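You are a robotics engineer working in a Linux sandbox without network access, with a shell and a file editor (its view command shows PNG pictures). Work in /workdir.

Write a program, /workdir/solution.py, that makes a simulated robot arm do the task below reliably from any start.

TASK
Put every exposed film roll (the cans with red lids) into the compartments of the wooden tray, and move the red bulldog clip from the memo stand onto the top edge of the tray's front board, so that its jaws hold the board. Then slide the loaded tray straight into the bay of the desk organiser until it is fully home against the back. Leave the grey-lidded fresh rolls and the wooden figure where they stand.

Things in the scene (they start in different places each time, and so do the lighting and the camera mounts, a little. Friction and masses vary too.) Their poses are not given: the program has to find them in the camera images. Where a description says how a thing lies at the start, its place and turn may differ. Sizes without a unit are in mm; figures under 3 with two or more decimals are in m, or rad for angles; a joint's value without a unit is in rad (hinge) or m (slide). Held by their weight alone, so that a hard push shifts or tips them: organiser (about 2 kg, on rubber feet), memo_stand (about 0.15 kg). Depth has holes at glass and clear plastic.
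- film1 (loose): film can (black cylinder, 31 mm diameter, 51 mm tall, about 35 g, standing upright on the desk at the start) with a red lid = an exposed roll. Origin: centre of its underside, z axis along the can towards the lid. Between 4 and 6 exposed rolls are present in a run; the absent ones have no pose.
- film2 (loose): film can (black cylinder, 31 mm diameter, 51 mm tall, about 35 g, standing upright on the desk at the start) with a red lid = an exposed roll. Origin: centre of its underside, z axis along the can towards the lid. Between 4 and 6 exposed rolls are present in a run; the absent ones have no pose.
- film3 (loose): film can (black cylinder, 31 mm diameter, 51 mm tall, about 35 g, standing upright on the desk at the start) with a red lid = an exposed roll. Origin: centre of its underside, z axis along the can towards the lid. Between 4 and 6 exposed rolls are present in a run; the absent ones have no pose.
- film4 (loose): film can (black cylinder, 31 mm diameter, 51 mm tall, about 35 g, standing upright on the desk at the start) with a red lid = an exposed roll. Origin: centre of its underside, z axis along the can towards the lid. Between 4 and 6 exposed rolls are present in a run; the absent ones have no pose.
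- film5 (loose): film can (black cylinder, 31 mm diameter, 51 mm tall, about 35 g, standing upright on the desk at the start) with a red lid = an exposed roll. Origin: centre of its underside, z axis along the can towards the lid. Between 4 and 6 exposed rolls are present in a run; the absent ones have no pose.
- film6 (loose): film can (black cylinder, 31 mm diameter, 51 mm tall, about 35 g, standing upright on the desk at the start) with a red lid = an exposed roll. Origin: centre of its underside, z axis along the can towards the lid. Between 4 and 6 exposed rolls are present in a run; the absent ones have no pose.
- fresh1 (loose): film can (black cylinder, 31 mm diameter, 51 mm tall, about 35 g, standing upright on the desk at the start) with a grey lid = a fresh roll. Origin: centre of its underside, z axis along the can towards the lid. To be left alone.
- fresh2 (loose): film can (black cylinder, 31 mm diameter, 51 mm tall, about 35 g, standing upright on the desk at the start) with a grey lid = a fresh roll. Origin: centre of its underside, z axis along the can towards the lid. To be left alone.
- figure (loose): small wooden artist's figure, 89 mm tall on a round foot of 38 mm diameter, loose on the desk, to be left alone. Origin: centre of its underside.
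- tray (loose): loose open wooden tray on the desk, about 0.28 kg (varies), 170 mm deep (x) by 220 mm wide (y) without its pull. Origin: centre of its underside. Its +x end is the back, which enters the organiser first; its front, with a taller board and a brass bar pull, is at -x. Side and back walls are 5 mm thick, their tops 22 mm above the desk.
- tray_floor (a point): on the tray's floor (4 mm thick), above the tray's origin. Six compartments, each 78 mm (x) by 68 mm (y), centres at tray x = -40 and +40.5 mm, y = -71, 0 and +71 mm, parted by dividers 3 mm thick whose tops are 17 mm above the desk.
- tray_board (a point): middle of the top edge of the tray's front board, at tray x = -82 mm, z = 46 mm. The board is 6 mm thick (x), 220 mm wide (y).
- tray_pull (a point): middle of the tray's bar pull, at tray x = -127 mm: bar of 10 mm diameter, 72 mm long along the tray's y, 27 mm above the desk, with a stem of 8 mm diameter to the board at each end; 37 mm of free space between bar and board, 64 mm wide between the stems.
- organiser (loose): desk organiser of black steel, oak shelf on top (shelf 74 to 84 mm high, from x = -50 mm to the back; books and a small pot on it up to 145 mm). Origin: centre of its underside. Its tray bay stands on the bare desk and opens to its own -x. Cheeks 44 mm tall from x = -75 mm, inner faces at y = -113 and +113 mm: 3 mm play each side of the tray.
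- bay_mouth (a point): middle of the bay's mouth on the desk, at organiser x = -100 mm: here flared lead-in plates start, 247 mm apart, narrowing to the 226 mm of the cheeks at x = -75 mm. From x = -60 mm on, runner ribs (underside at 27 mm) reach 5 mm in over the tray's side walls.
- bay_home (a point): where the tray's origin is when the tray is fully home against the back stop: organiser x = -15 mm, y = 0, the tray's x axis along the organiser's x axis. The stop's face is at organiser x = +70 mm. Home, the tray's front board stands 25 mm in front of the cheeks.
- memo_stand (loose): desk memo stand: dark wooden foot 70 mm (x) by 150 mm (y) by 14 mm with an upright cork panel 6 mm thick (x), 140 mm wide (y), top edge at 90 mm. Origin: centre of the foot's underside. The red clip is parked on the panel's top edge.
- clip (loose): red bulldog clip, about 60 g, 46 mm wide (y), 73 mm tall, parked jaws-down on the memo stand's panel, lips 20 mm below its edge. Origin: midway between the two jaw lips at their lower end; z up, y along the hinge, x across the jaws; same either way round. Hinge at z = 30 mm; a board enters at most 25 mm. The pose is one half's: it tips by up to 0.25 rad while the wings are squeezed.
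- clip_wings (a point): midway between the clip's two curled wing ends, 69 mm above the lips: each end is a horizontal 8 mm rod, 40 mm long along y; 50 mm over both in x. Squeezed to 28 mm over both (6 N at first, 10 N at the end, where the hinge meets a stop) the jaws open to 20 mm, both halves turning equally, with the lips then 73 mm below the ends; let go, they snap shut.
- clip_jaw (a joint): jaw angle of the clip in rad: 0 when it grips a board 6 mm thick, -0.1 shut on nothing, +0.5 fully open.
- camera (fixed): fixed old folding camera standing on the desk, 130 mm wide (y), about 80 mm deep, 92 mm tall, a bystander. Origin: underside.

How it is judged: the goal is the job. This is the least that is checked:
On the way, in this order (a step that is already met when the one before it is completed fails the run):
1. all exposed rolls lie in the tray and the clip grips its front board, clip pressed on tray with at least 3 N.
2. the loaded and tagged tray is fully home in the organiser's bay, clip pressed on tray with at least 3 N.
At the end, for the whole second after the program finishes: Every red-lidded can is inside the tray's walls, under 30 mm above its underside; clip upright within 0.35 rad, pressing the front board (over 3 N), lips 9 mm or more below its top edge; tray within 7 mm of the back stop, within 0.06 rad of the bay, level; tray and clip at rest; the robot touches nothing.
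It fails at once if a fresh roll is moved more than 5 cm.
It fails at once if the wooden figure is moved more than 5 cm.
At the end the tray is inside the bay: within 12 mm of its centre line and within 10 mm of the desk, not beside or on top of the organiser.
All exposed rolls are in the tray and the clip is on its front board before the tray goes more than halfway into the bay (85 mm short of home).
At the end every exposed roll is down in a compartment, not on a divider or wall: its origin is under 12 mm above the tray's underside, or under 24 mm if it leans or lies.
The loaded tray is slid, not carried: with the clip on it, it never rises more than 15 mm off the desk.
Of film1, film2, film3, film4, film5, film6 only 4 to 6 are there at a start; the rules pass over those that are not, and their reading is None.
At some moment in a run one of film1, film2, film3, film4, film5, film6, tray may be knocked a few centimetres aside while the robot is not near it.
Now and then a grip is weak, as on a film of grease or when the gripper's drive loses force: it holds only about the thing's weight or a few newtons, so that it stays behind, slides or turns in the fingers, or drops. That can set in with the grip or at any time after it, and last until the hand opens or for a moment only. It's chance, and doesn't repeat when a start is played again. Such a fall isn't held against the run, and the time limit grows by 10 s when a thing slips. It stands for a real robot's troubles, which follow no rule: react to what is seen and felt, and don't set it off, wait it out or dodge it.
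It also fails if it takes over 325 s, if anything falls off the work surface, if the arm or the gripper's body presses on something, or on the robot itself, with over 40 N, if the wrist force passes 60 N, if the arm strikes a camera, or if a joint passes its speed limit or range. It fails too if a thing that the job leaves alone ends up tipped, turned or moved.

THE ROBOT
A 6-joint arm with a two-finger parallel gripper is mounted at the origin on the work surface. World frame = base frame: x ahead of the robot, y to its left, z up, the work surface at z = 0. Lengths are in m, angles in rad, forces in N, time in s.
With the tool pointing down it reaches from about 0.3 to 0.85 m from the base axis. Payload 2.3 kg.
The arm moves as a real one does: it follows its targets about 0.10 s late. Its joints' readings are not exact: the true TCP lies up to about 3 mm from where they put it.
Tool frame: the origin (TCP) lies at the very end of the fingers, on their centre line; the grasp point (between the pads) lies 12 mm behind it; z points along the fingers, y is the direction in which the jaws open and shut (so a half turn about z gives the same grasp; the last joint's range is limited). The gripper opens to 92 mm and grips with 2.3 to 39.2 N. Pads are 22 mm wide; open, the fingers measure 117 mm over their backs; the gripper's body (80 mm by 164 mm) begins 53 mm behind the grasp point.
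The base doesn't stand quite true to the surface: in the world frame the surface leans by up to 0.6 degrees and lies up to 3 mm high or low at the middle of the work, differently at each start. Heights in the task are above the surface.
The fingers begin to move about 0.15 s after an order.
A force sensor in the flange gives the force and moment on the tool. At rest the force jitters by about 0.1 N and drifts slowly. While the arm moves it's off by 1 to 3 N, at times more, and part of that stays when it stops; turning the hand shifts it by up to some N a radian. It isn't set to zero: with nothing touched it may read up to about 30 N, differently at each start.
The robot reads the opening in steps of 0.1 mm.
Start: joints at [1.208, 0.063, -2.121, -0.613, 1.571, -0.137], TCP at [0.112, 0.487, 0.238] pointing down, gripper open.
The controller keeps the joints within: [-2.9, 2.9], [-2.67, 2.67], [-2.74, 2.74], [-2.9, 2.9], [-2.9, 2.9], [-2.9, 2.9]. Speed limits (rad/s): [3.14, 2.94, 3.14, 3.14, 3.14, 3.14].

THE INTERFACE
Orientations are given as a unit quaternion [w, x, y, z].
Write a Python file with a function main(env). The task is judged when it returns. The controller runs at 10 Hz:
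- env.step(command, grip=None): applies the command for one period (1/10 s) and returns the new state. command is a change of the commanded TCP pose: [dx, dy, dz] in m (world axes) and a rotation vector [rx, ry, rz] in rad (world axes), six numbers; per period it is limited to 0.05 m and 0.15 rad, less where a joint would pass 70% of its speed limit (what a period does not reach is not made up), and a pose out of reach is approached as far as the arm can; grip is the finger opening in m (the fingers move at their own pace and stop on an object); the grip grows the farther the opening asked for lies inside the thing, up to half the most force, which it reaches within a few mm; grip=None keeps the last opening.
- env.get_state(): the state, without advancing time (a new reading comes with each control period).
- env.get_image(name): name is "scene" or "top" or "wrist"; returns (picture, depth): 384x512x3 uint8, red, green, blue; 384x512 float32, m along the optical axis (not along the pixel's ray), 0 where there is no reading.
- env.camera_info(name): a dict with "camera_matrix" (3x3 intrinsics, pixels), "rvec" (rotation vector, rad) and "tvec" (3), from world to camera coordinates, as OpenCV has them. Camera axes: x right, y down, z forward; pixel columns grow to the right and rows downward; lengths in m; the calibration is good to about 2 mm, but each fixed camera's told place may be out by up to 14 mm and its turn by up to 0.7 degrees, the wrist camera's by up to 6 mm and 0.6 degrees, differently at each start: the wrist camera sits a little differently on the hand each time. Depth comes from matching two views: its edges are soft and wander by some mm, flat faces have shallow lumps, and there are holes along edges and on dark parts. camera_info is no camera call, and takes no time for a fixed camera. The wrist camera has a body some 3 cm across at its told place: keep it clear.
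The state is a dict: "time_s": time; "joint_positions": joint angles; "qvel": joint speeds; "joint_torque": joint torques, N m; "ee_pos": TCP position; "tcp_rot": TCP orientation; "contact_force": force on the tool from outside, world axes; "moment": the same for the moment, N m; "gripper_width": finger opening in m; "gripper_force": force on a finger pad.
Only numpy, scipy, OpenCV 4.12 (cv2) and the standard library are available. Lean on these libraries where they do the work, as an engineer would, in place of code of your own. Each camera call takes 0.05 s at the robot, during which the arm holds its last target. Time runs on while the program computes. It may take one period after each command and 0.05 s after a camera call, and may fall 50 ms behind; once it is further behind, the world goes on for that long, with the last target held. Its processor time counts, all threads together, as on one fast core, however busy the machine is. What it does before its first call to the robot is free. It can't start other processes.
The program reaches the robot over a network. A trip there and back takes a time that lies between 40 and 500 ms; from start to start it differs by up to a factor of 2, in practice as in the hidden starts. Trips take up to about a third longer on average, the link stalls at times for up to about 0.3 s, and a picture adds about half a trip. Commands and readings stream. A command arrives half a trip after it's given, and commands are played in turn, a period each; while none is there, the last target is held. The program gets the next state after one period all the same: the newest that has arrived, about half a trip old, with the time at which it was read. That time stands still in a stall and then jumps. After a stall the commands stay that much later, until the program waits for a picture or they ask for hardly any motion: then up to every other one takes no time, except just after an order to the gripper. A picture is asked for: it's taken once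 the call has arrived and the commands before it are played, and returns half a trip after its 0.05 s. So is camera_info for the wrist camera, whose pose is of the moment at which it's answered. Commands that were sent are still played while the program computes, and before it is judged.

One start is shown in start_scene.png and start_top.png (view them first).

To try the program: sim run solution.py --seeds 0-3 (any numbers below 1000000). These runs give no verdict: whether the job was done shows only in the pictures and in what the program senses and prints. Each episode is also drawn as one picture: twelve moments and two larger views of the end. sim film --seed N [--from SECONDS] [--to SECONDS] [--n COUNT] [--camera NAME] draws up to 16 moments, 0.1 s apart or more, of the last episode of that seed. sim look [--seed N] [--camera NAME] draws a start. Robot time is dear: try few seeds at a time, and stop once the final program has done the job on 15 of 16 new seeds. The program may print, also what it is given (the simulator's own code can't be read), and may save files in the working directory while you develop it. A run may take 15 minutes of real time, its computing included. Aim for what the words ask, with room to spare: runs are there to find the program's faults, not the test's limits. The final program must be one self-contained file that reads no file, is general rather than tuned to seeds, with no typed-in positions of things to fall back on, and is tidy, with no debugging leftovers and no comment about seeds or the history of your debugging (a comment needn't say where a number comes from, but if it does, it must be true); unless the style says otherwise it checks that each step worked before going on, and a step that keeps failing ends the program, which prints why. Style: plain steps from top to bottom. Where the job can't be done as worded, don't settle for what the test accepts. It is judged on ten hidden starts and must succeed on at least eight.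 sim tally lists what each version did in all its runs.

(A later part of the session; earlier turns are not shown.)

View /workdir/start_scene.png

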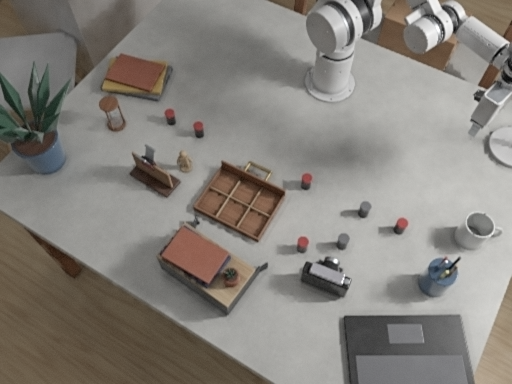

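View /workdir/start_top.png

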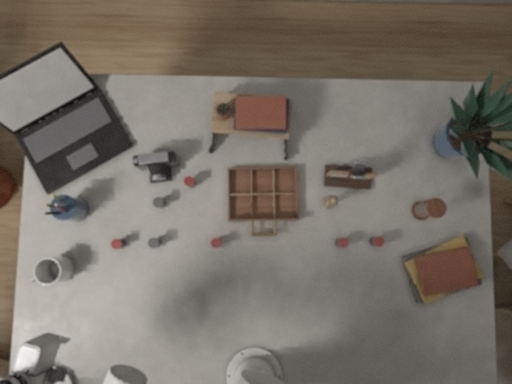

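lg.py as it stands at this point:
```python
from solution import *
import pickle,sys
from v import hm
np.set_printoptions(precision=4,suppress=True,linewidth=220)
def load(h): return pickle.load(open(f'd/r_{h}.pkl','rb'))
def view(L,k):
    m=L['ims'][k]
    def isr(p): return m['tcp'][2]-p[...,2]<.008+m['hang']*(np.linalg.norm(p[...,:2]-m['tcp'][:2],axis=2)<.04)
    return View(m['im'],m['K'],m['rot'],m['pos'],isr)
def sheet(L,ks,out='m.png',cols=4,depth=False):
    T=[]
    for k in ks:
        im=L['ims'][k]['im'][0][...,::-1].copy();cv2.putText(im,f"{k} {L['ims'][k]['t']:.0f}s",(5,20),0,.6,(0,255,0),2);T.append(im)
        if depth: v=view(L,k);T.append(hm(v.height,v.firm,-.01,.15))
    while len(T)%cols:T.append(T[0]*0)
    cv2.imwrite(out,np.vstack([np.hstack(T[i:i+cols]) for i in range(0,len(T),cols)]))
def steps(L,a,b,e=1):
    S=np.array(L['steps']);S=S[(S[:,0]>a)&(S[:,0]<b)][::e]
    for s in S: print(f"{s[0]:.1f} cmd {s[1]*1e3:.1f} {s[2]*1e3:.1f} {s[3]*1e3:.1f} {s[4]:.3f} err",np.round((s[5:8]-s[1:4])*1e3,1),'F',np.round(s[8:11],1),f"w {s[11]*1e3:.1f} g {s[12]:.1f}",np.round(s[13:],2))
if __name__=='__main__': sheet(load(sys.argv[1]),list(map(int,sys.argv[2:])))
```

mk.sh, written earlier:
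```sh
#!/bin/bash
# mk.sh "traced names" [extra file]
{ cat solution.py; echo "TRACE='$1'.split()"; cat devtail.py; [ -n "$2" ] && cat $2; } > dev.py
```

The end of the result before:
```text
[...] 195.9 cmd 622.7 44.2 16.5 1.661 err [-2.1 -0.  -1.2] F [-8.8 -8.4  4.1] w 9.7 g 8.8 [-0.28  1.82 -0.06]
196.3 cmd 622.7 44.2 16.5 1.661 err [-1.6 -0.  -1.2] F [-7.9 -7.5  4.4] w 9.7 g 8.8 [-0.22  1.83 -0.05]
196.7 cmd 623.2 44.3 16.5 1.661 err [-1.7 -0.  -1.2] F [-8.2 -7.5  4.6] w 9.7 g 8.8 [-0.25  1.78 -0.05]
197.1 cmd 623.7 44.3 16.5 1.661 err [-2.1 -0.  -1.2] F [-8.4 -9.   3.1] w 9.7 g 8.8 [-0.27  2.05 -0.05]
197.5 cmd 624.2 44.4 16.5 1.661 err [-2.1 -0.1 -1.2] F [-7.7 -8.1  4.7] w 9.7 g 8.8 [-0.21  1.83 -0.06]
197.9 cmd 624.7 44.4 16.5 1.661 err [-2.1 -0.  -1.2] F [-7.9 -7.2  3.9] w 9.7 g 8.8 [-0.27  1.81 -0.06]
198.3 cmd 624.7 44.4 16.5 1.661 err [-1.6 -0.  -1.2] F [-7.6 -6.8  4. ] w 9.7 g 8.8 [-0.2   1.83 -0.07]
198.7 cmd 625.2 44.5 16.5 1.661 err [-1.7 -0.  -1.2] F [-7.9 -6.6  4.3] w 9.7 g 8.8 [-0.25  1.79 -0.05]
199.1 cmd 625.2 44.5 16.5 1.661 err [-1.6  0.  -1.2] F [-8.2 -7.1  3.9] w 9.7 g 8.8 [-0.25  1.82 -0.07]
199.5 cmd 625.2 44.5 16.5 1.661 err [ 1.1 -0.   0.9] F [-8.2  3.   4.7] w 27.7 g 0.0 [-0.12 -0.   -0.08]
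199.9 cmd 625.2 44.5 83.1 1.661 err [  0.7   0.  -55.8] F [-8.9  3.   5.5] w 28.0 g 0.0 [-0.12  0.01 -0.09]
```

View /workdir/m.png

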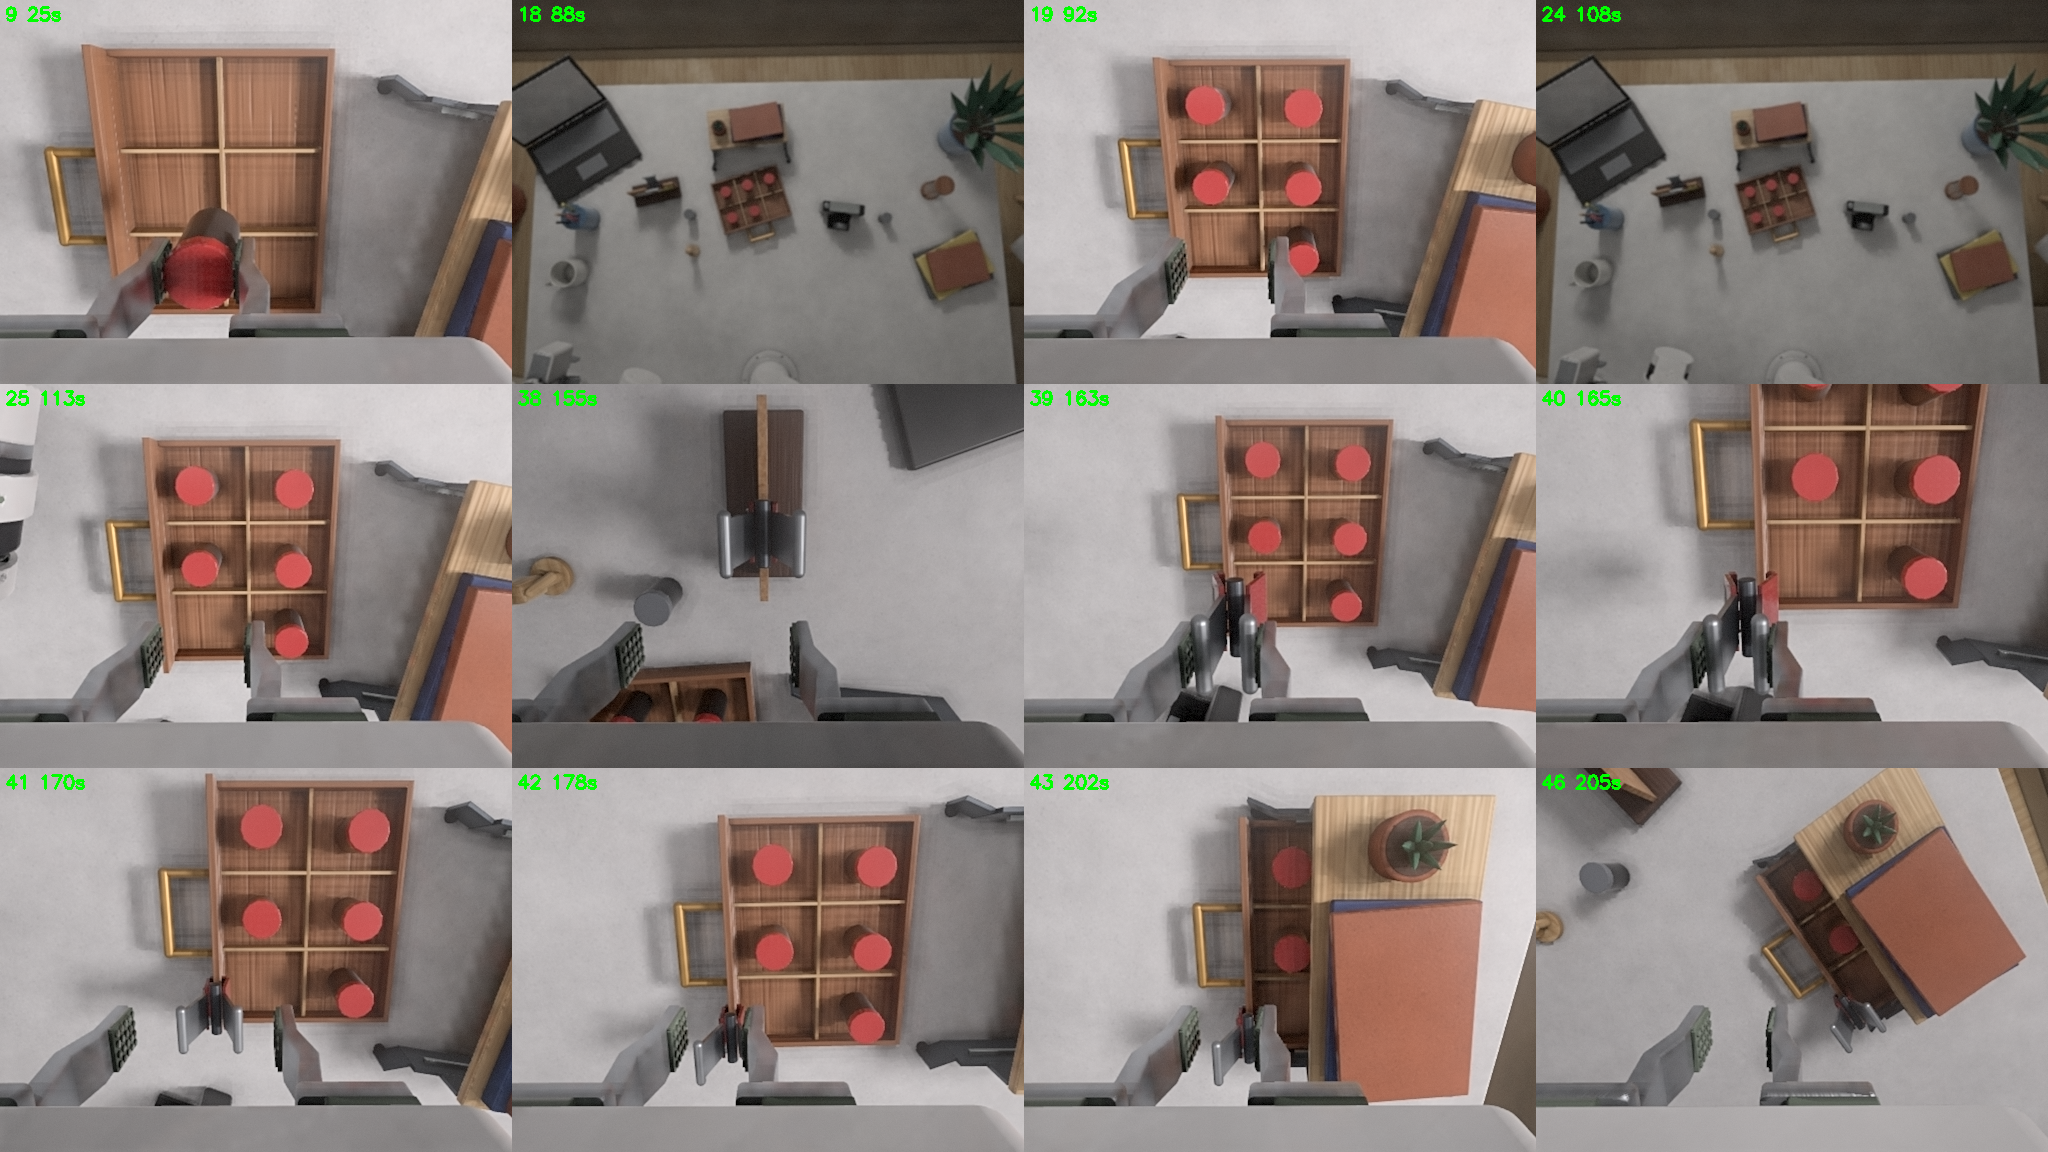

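```bash
cd /workdir; cat > t7.py <<'E'
from lg import *
L=load('a96779');O=np.array([0.7606,0.0568,0.0905]);T=[]
for k in (6,7,42,43,44):
    v=view(L,k);o=fit_outline(v,SHELF_EDGES,rough_organiser(v,O,.06,.2));print(k,o,None if o is None else pose_in(O,o))
    if o is None:o=O
    t=fit_outline(v,TRAY_EDGES,pose_from(o,[-.02 if k>42 else -.214,0,0]));print('  tray',None if t is None else pose_in(o,t))
    l=to_local(o,v.xy);m=v.firm&v.valid&(np.abs(l[...,1])<.14)&(np.abs(l[...,0]+.03)<.13)
    im=np.zeros((500,1040,3),np.uint8);u=((l[m][:,0]+.16)*4000).astype(int);w=np.clip(460-v.height[m]*4000,0,499).astype(int);im[w,u]=L['ims'][k]['im'][0][m][:,::-1]
    for x in (-100,-75,-50,75): im[::3,(x+160)*4]=(0,255,0)
    for z in (0,44,74,84): im[460-z*4,::3]=(0,255,0)
    T.append(im)
cv2.imwrite('m.png',np.vstack([np.hstack(T[:2]),np.hstack(T[3:5])]))
E
python3 t7.py
```

View /workdir/m.png

```text
6 [0.7609 0.0564 0.0896] [ 0.0003 -0.0004 -0.0009]
  tray [-0.2075  0.0122  0.1875]
7 [0.7603 0.0571 0.0912] [-0.0003  0.0003  0.0007]
  tray [-0.2093  0.0117  0.1779]
42 None None
  tray [-0.2143  0.0018  0.0144]
43 None None
  tray [-0.0113 -0.0005 -0.0011]
44 [0.7709 0.0581 0.0884] [ 0.0104  0.0003 -0.0021]
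  tray [-0.0218 -0.0009  0.001 ]
```

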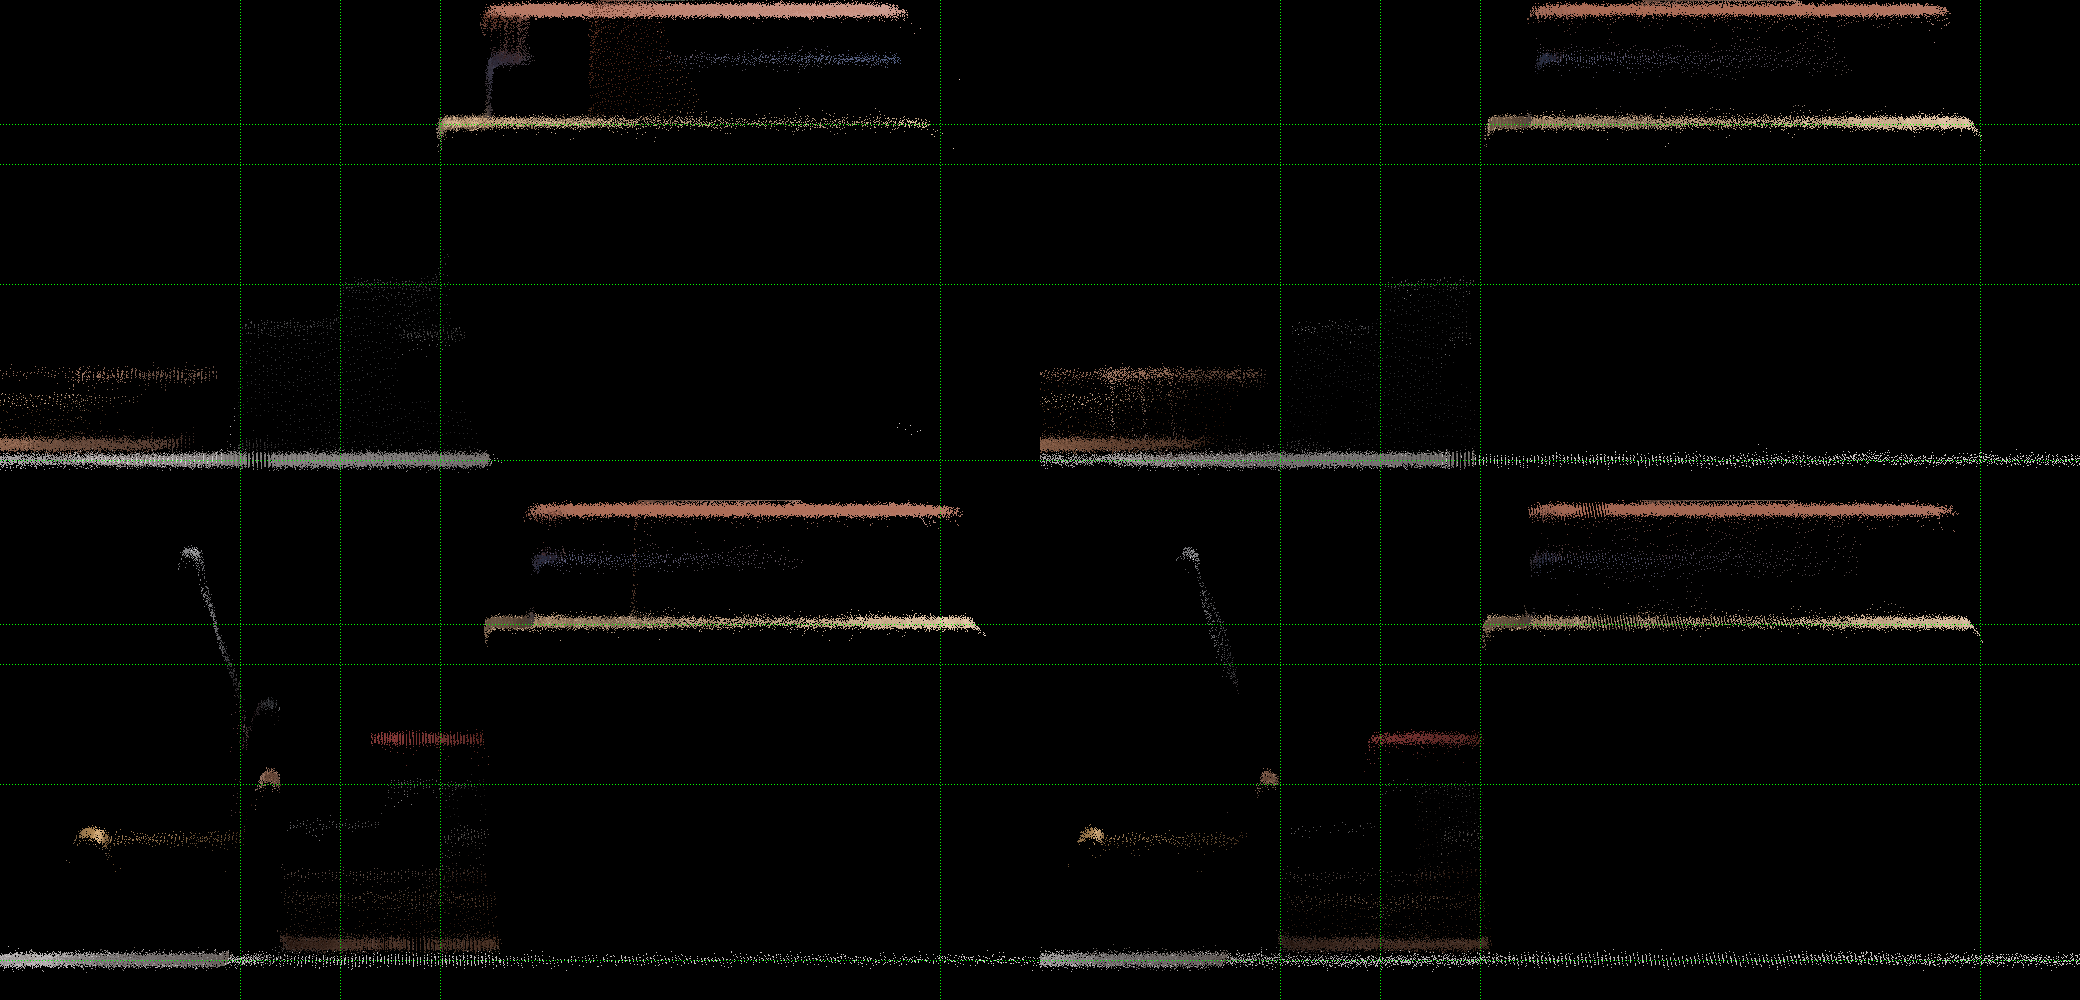

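```bash
cd /workdir; sim film --seed 1 --from 188 --to 198 --n 2 --camera scene;  sim film --seed 1 --from 188 --to 198 --n 2 --camera top; sim film --seed 1 --from 188 --to 198 --n 2 --camera wrist; python3 -c "
import cv2,glob,os,numpy as np
f=sorted(glob.glob('pics/*'),key=os.path.getmtime)[-3:];im=[cv2.imread(x) for x in f];print(f,[i.shape for i in im]);cv2.imwrite('m.png',cv2.resize(np.vstack(im),None,fx=1.3,fy=1.3))"
```

View /workdir/m.png

```text
picture: /workdir/pics/part_0_1.png
picture: /workdir/pics/part_1_1.png
picture: /workdir/pics/part_2_1.png
['pics/part_0_1.png', 'pics/part_1_1.png', 'pics/part_2_1.png'] [(450, 1200, 3), (450, 1200, 3), (450, 1200, 3)]
```

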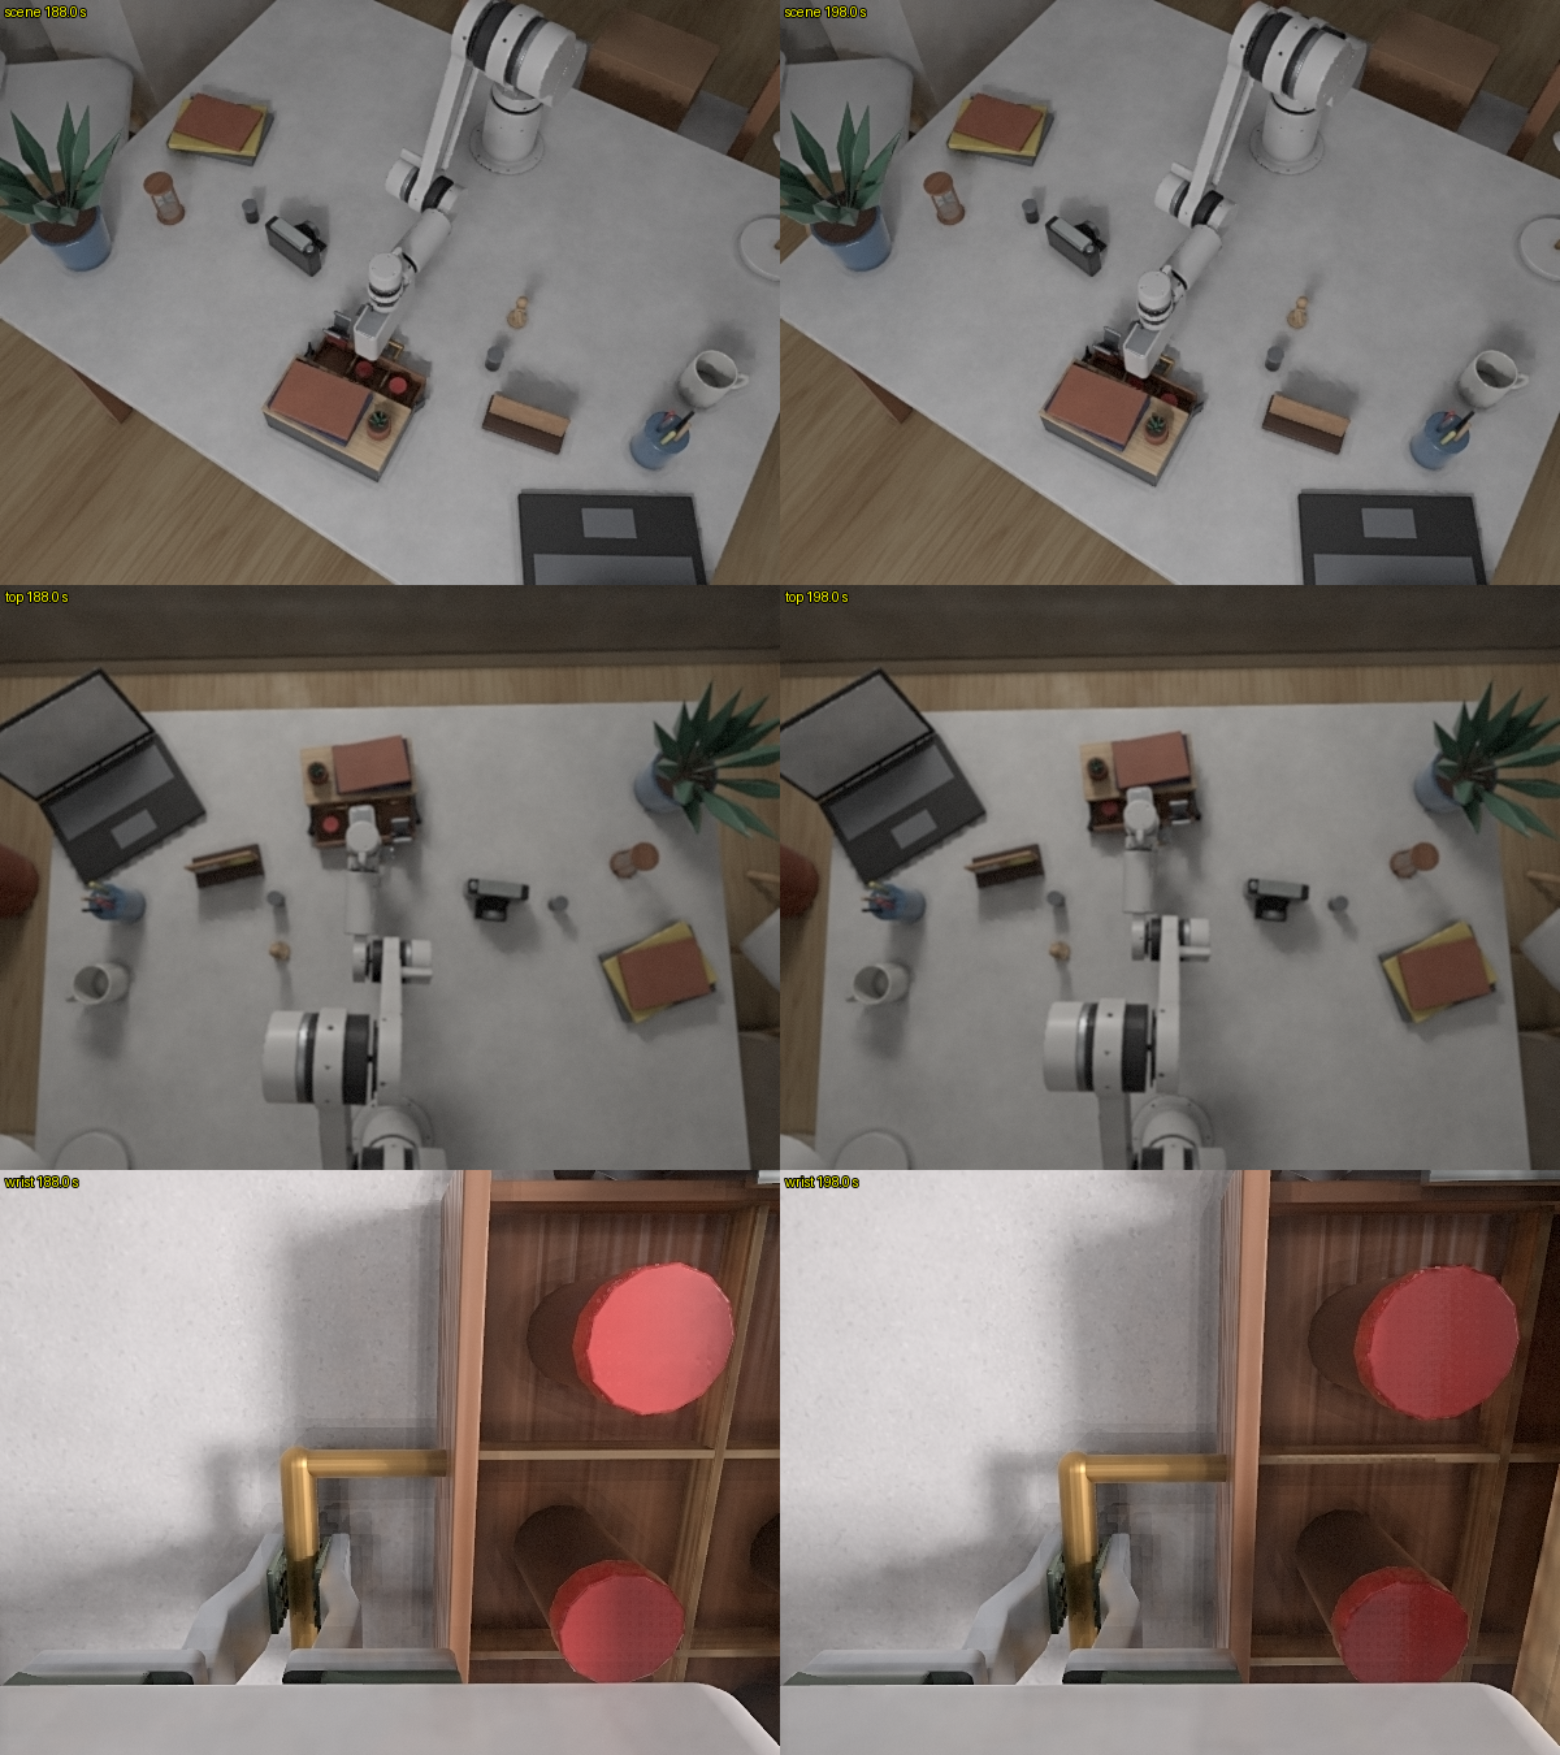

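```bash
cd /workdir; cat > x1.py <<'E'
def _main(env):
    robot=Robot(env)
    first, rough, organiser, stand = find_layout(robot)
    tray = calibrate(robot, rough); organiser = see_organiser(robot, organiser)
    _,tray=see_tray(robot,tray,-.07,0,QUARTER)
    xy=to_world(tray,[-.17,0]);robot.grip(0.0);robot.travel(xy,.1,tray[2]+QUARTER);robot.look();robot.lower(xy,.004);f0=robot.mean_force()
    for k in range(12):
        robot.step(robot.pos-[0,0,.0007],robot.yaw);robot.hold(3);f=robot.mean_force(1)-f0
        print('touch',(robot.pos[2]-robot.above(xy,0)[2])*1e3,(robot.state['ee_pos'][2]-robot.above(xy,0)[2])*1e3,f)
        if f[2]<-6:break
    robot.move(robot.above(xy,.12))
    take_pull(robot,tray);free=robot.mean_force()
    for g in plan_slide(robot,tray,organiser)+[pose_from(organiser,[-.03,0,0])]:
        print(slide(robot,tray,g,.06,free));tray=g
    def creep(name,off):
        robot.settle();f0=robot.mean_force();m0=robot.state['moment'];ah=np.r_[rot2(organiser[2])[:,0],0]
        for k in range(28):
            robot.step(robot.pos+.001*ah,robot.yaw);robot.hold(3);f=robot.mean_force(1)-f0
            print(name,round((to_local(organiser,robot.state['ee_pos'][:2])[0]+off)*1e3,1),f,robot.state['moment']-m0)
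            if f[1]<-4.5:break
    creep('low',.127);robot.grip(.028);robot.move(robot.pos+[0,0,.009]);robot.settle();robot.grip(0);creep('high',.127)
    leave_pull(robot)
    v=robot.look_from(organiser,-.09,0,QUARTER,.2);o=fit_outline(v,SHELF_EDGES,organiser);print(pose_in(organiser,o),pose_in(o,fit_outline(v,TRAY_EDGES,pose_from(o,[-.018,0,0]))))
E
./mk.sh "camera_height_error see_organiser" x1.py; sim run dev.py --seeds 4
```

```text
seed 4: ran (57.66 s, 0.92 s of it while the program computed)
  peaks (forces smoothed over 0.04 s; joint_speed as a share of its limit): {'wrist_N': 12.02, 'joint_speed': 0.45}
  printed:
          . camera_height_error 5 10.6 -0.005576490292215933
          . see_organiser 9 24.6 [ 0.75  -0.035 -0.08 ]
    touch 3.3000000000000007 2.7635653063808467 [-0.2095 -0.0441 -0.2457]
    touch 2.6000000000000014 1.7239113138373447 [ 0.3225 -0.412   0.4068]
    touch 1.9000000000000015 1.188488619278191 [-0.028  -0.3446 -0.5154]
    touch 1.2000000000000015 0.3893699395164166 [ 0.528  -0.4786 -0.2862]
    touch 0.5000000000000013 -0.2628108958874723 [ 0.5052  0.1378 -0.3658]
    touch -0.1999999999999988 -0.6983680075074873 [-0.9969 -4.8873 -8.0688]
    True
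    True
    True
    low -29.3 [-0.1803  0.0734  0.4465] [-0.008  -0.0186 -0.0014]
    low -28.4 [-0.3207 -0.0136  0.4984] [-0.0046 -0.002  -0.0073]
    low -27.3 [-0.5508 -0.1655  0.8061] [-0.0167 -0.021  -0.015 ]
    low -26.3 [0.204  0.4771 0.9491] [-0.0119 -0.1216 -0.0006]
    low -25.3 [0.5622 1.2051 1.4945] [-0.0121 -0.1506  0.0006]
    low -24.3 [0.3651 1.0386 1.2149] [ 0.002  -0.1402  0.0104]
    low -23.3 [0.4578 1.3687 1.0488] [-0.0107 -0.1326  0.0029]
    low -22.3 [0.1251 1.1522 1.2788] [-0.0273 -0.1303  0.0001]
    low -21.5 [ 0.5257 -2.0375 -0.5837] [0.1392 0.4206 0.0072]
    low -20.8 [ 0.2633 -7.4131 -4.7995] [0.1395 1.4386 0.0003]
    high -20.5 [ 0.3163 -4.9384 -3.7104] [ 0.1032  0.9876 -0.0045]
    Traceback (most recent call last):
      File "/workdir/dev.py", line 949, in main
        try: _main(Env(env))
             ~~~~~^^^^^^^^^^
      File "/workdir/dev.py", line 975, in _main
        v=robot.look_from(organiser,-.09,0,QUARTER,.2);o=fit_outline(v,SHELF_EDGES,organiser);print(pose_in(organiser,o),pose_in(o,fit_outline(v,TRAY_EDGES,pose_from(o,[-.018,0,0]))))
                                                                                                    ~~~~~~~^^^^^^^^^^^^^
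      File "/workdir/dev.py", line 73, in pose_in
        return np.r_[to_local(frame, pose[:2]), pose[2] - frame[2]]
                                     ~~~~^^^^
    TypeError: 'NoneType' object is not subscriptable
    
    log 461e63
seed 4 drawn, picture: /workdir/pics/film_18_4.png
1 run
```

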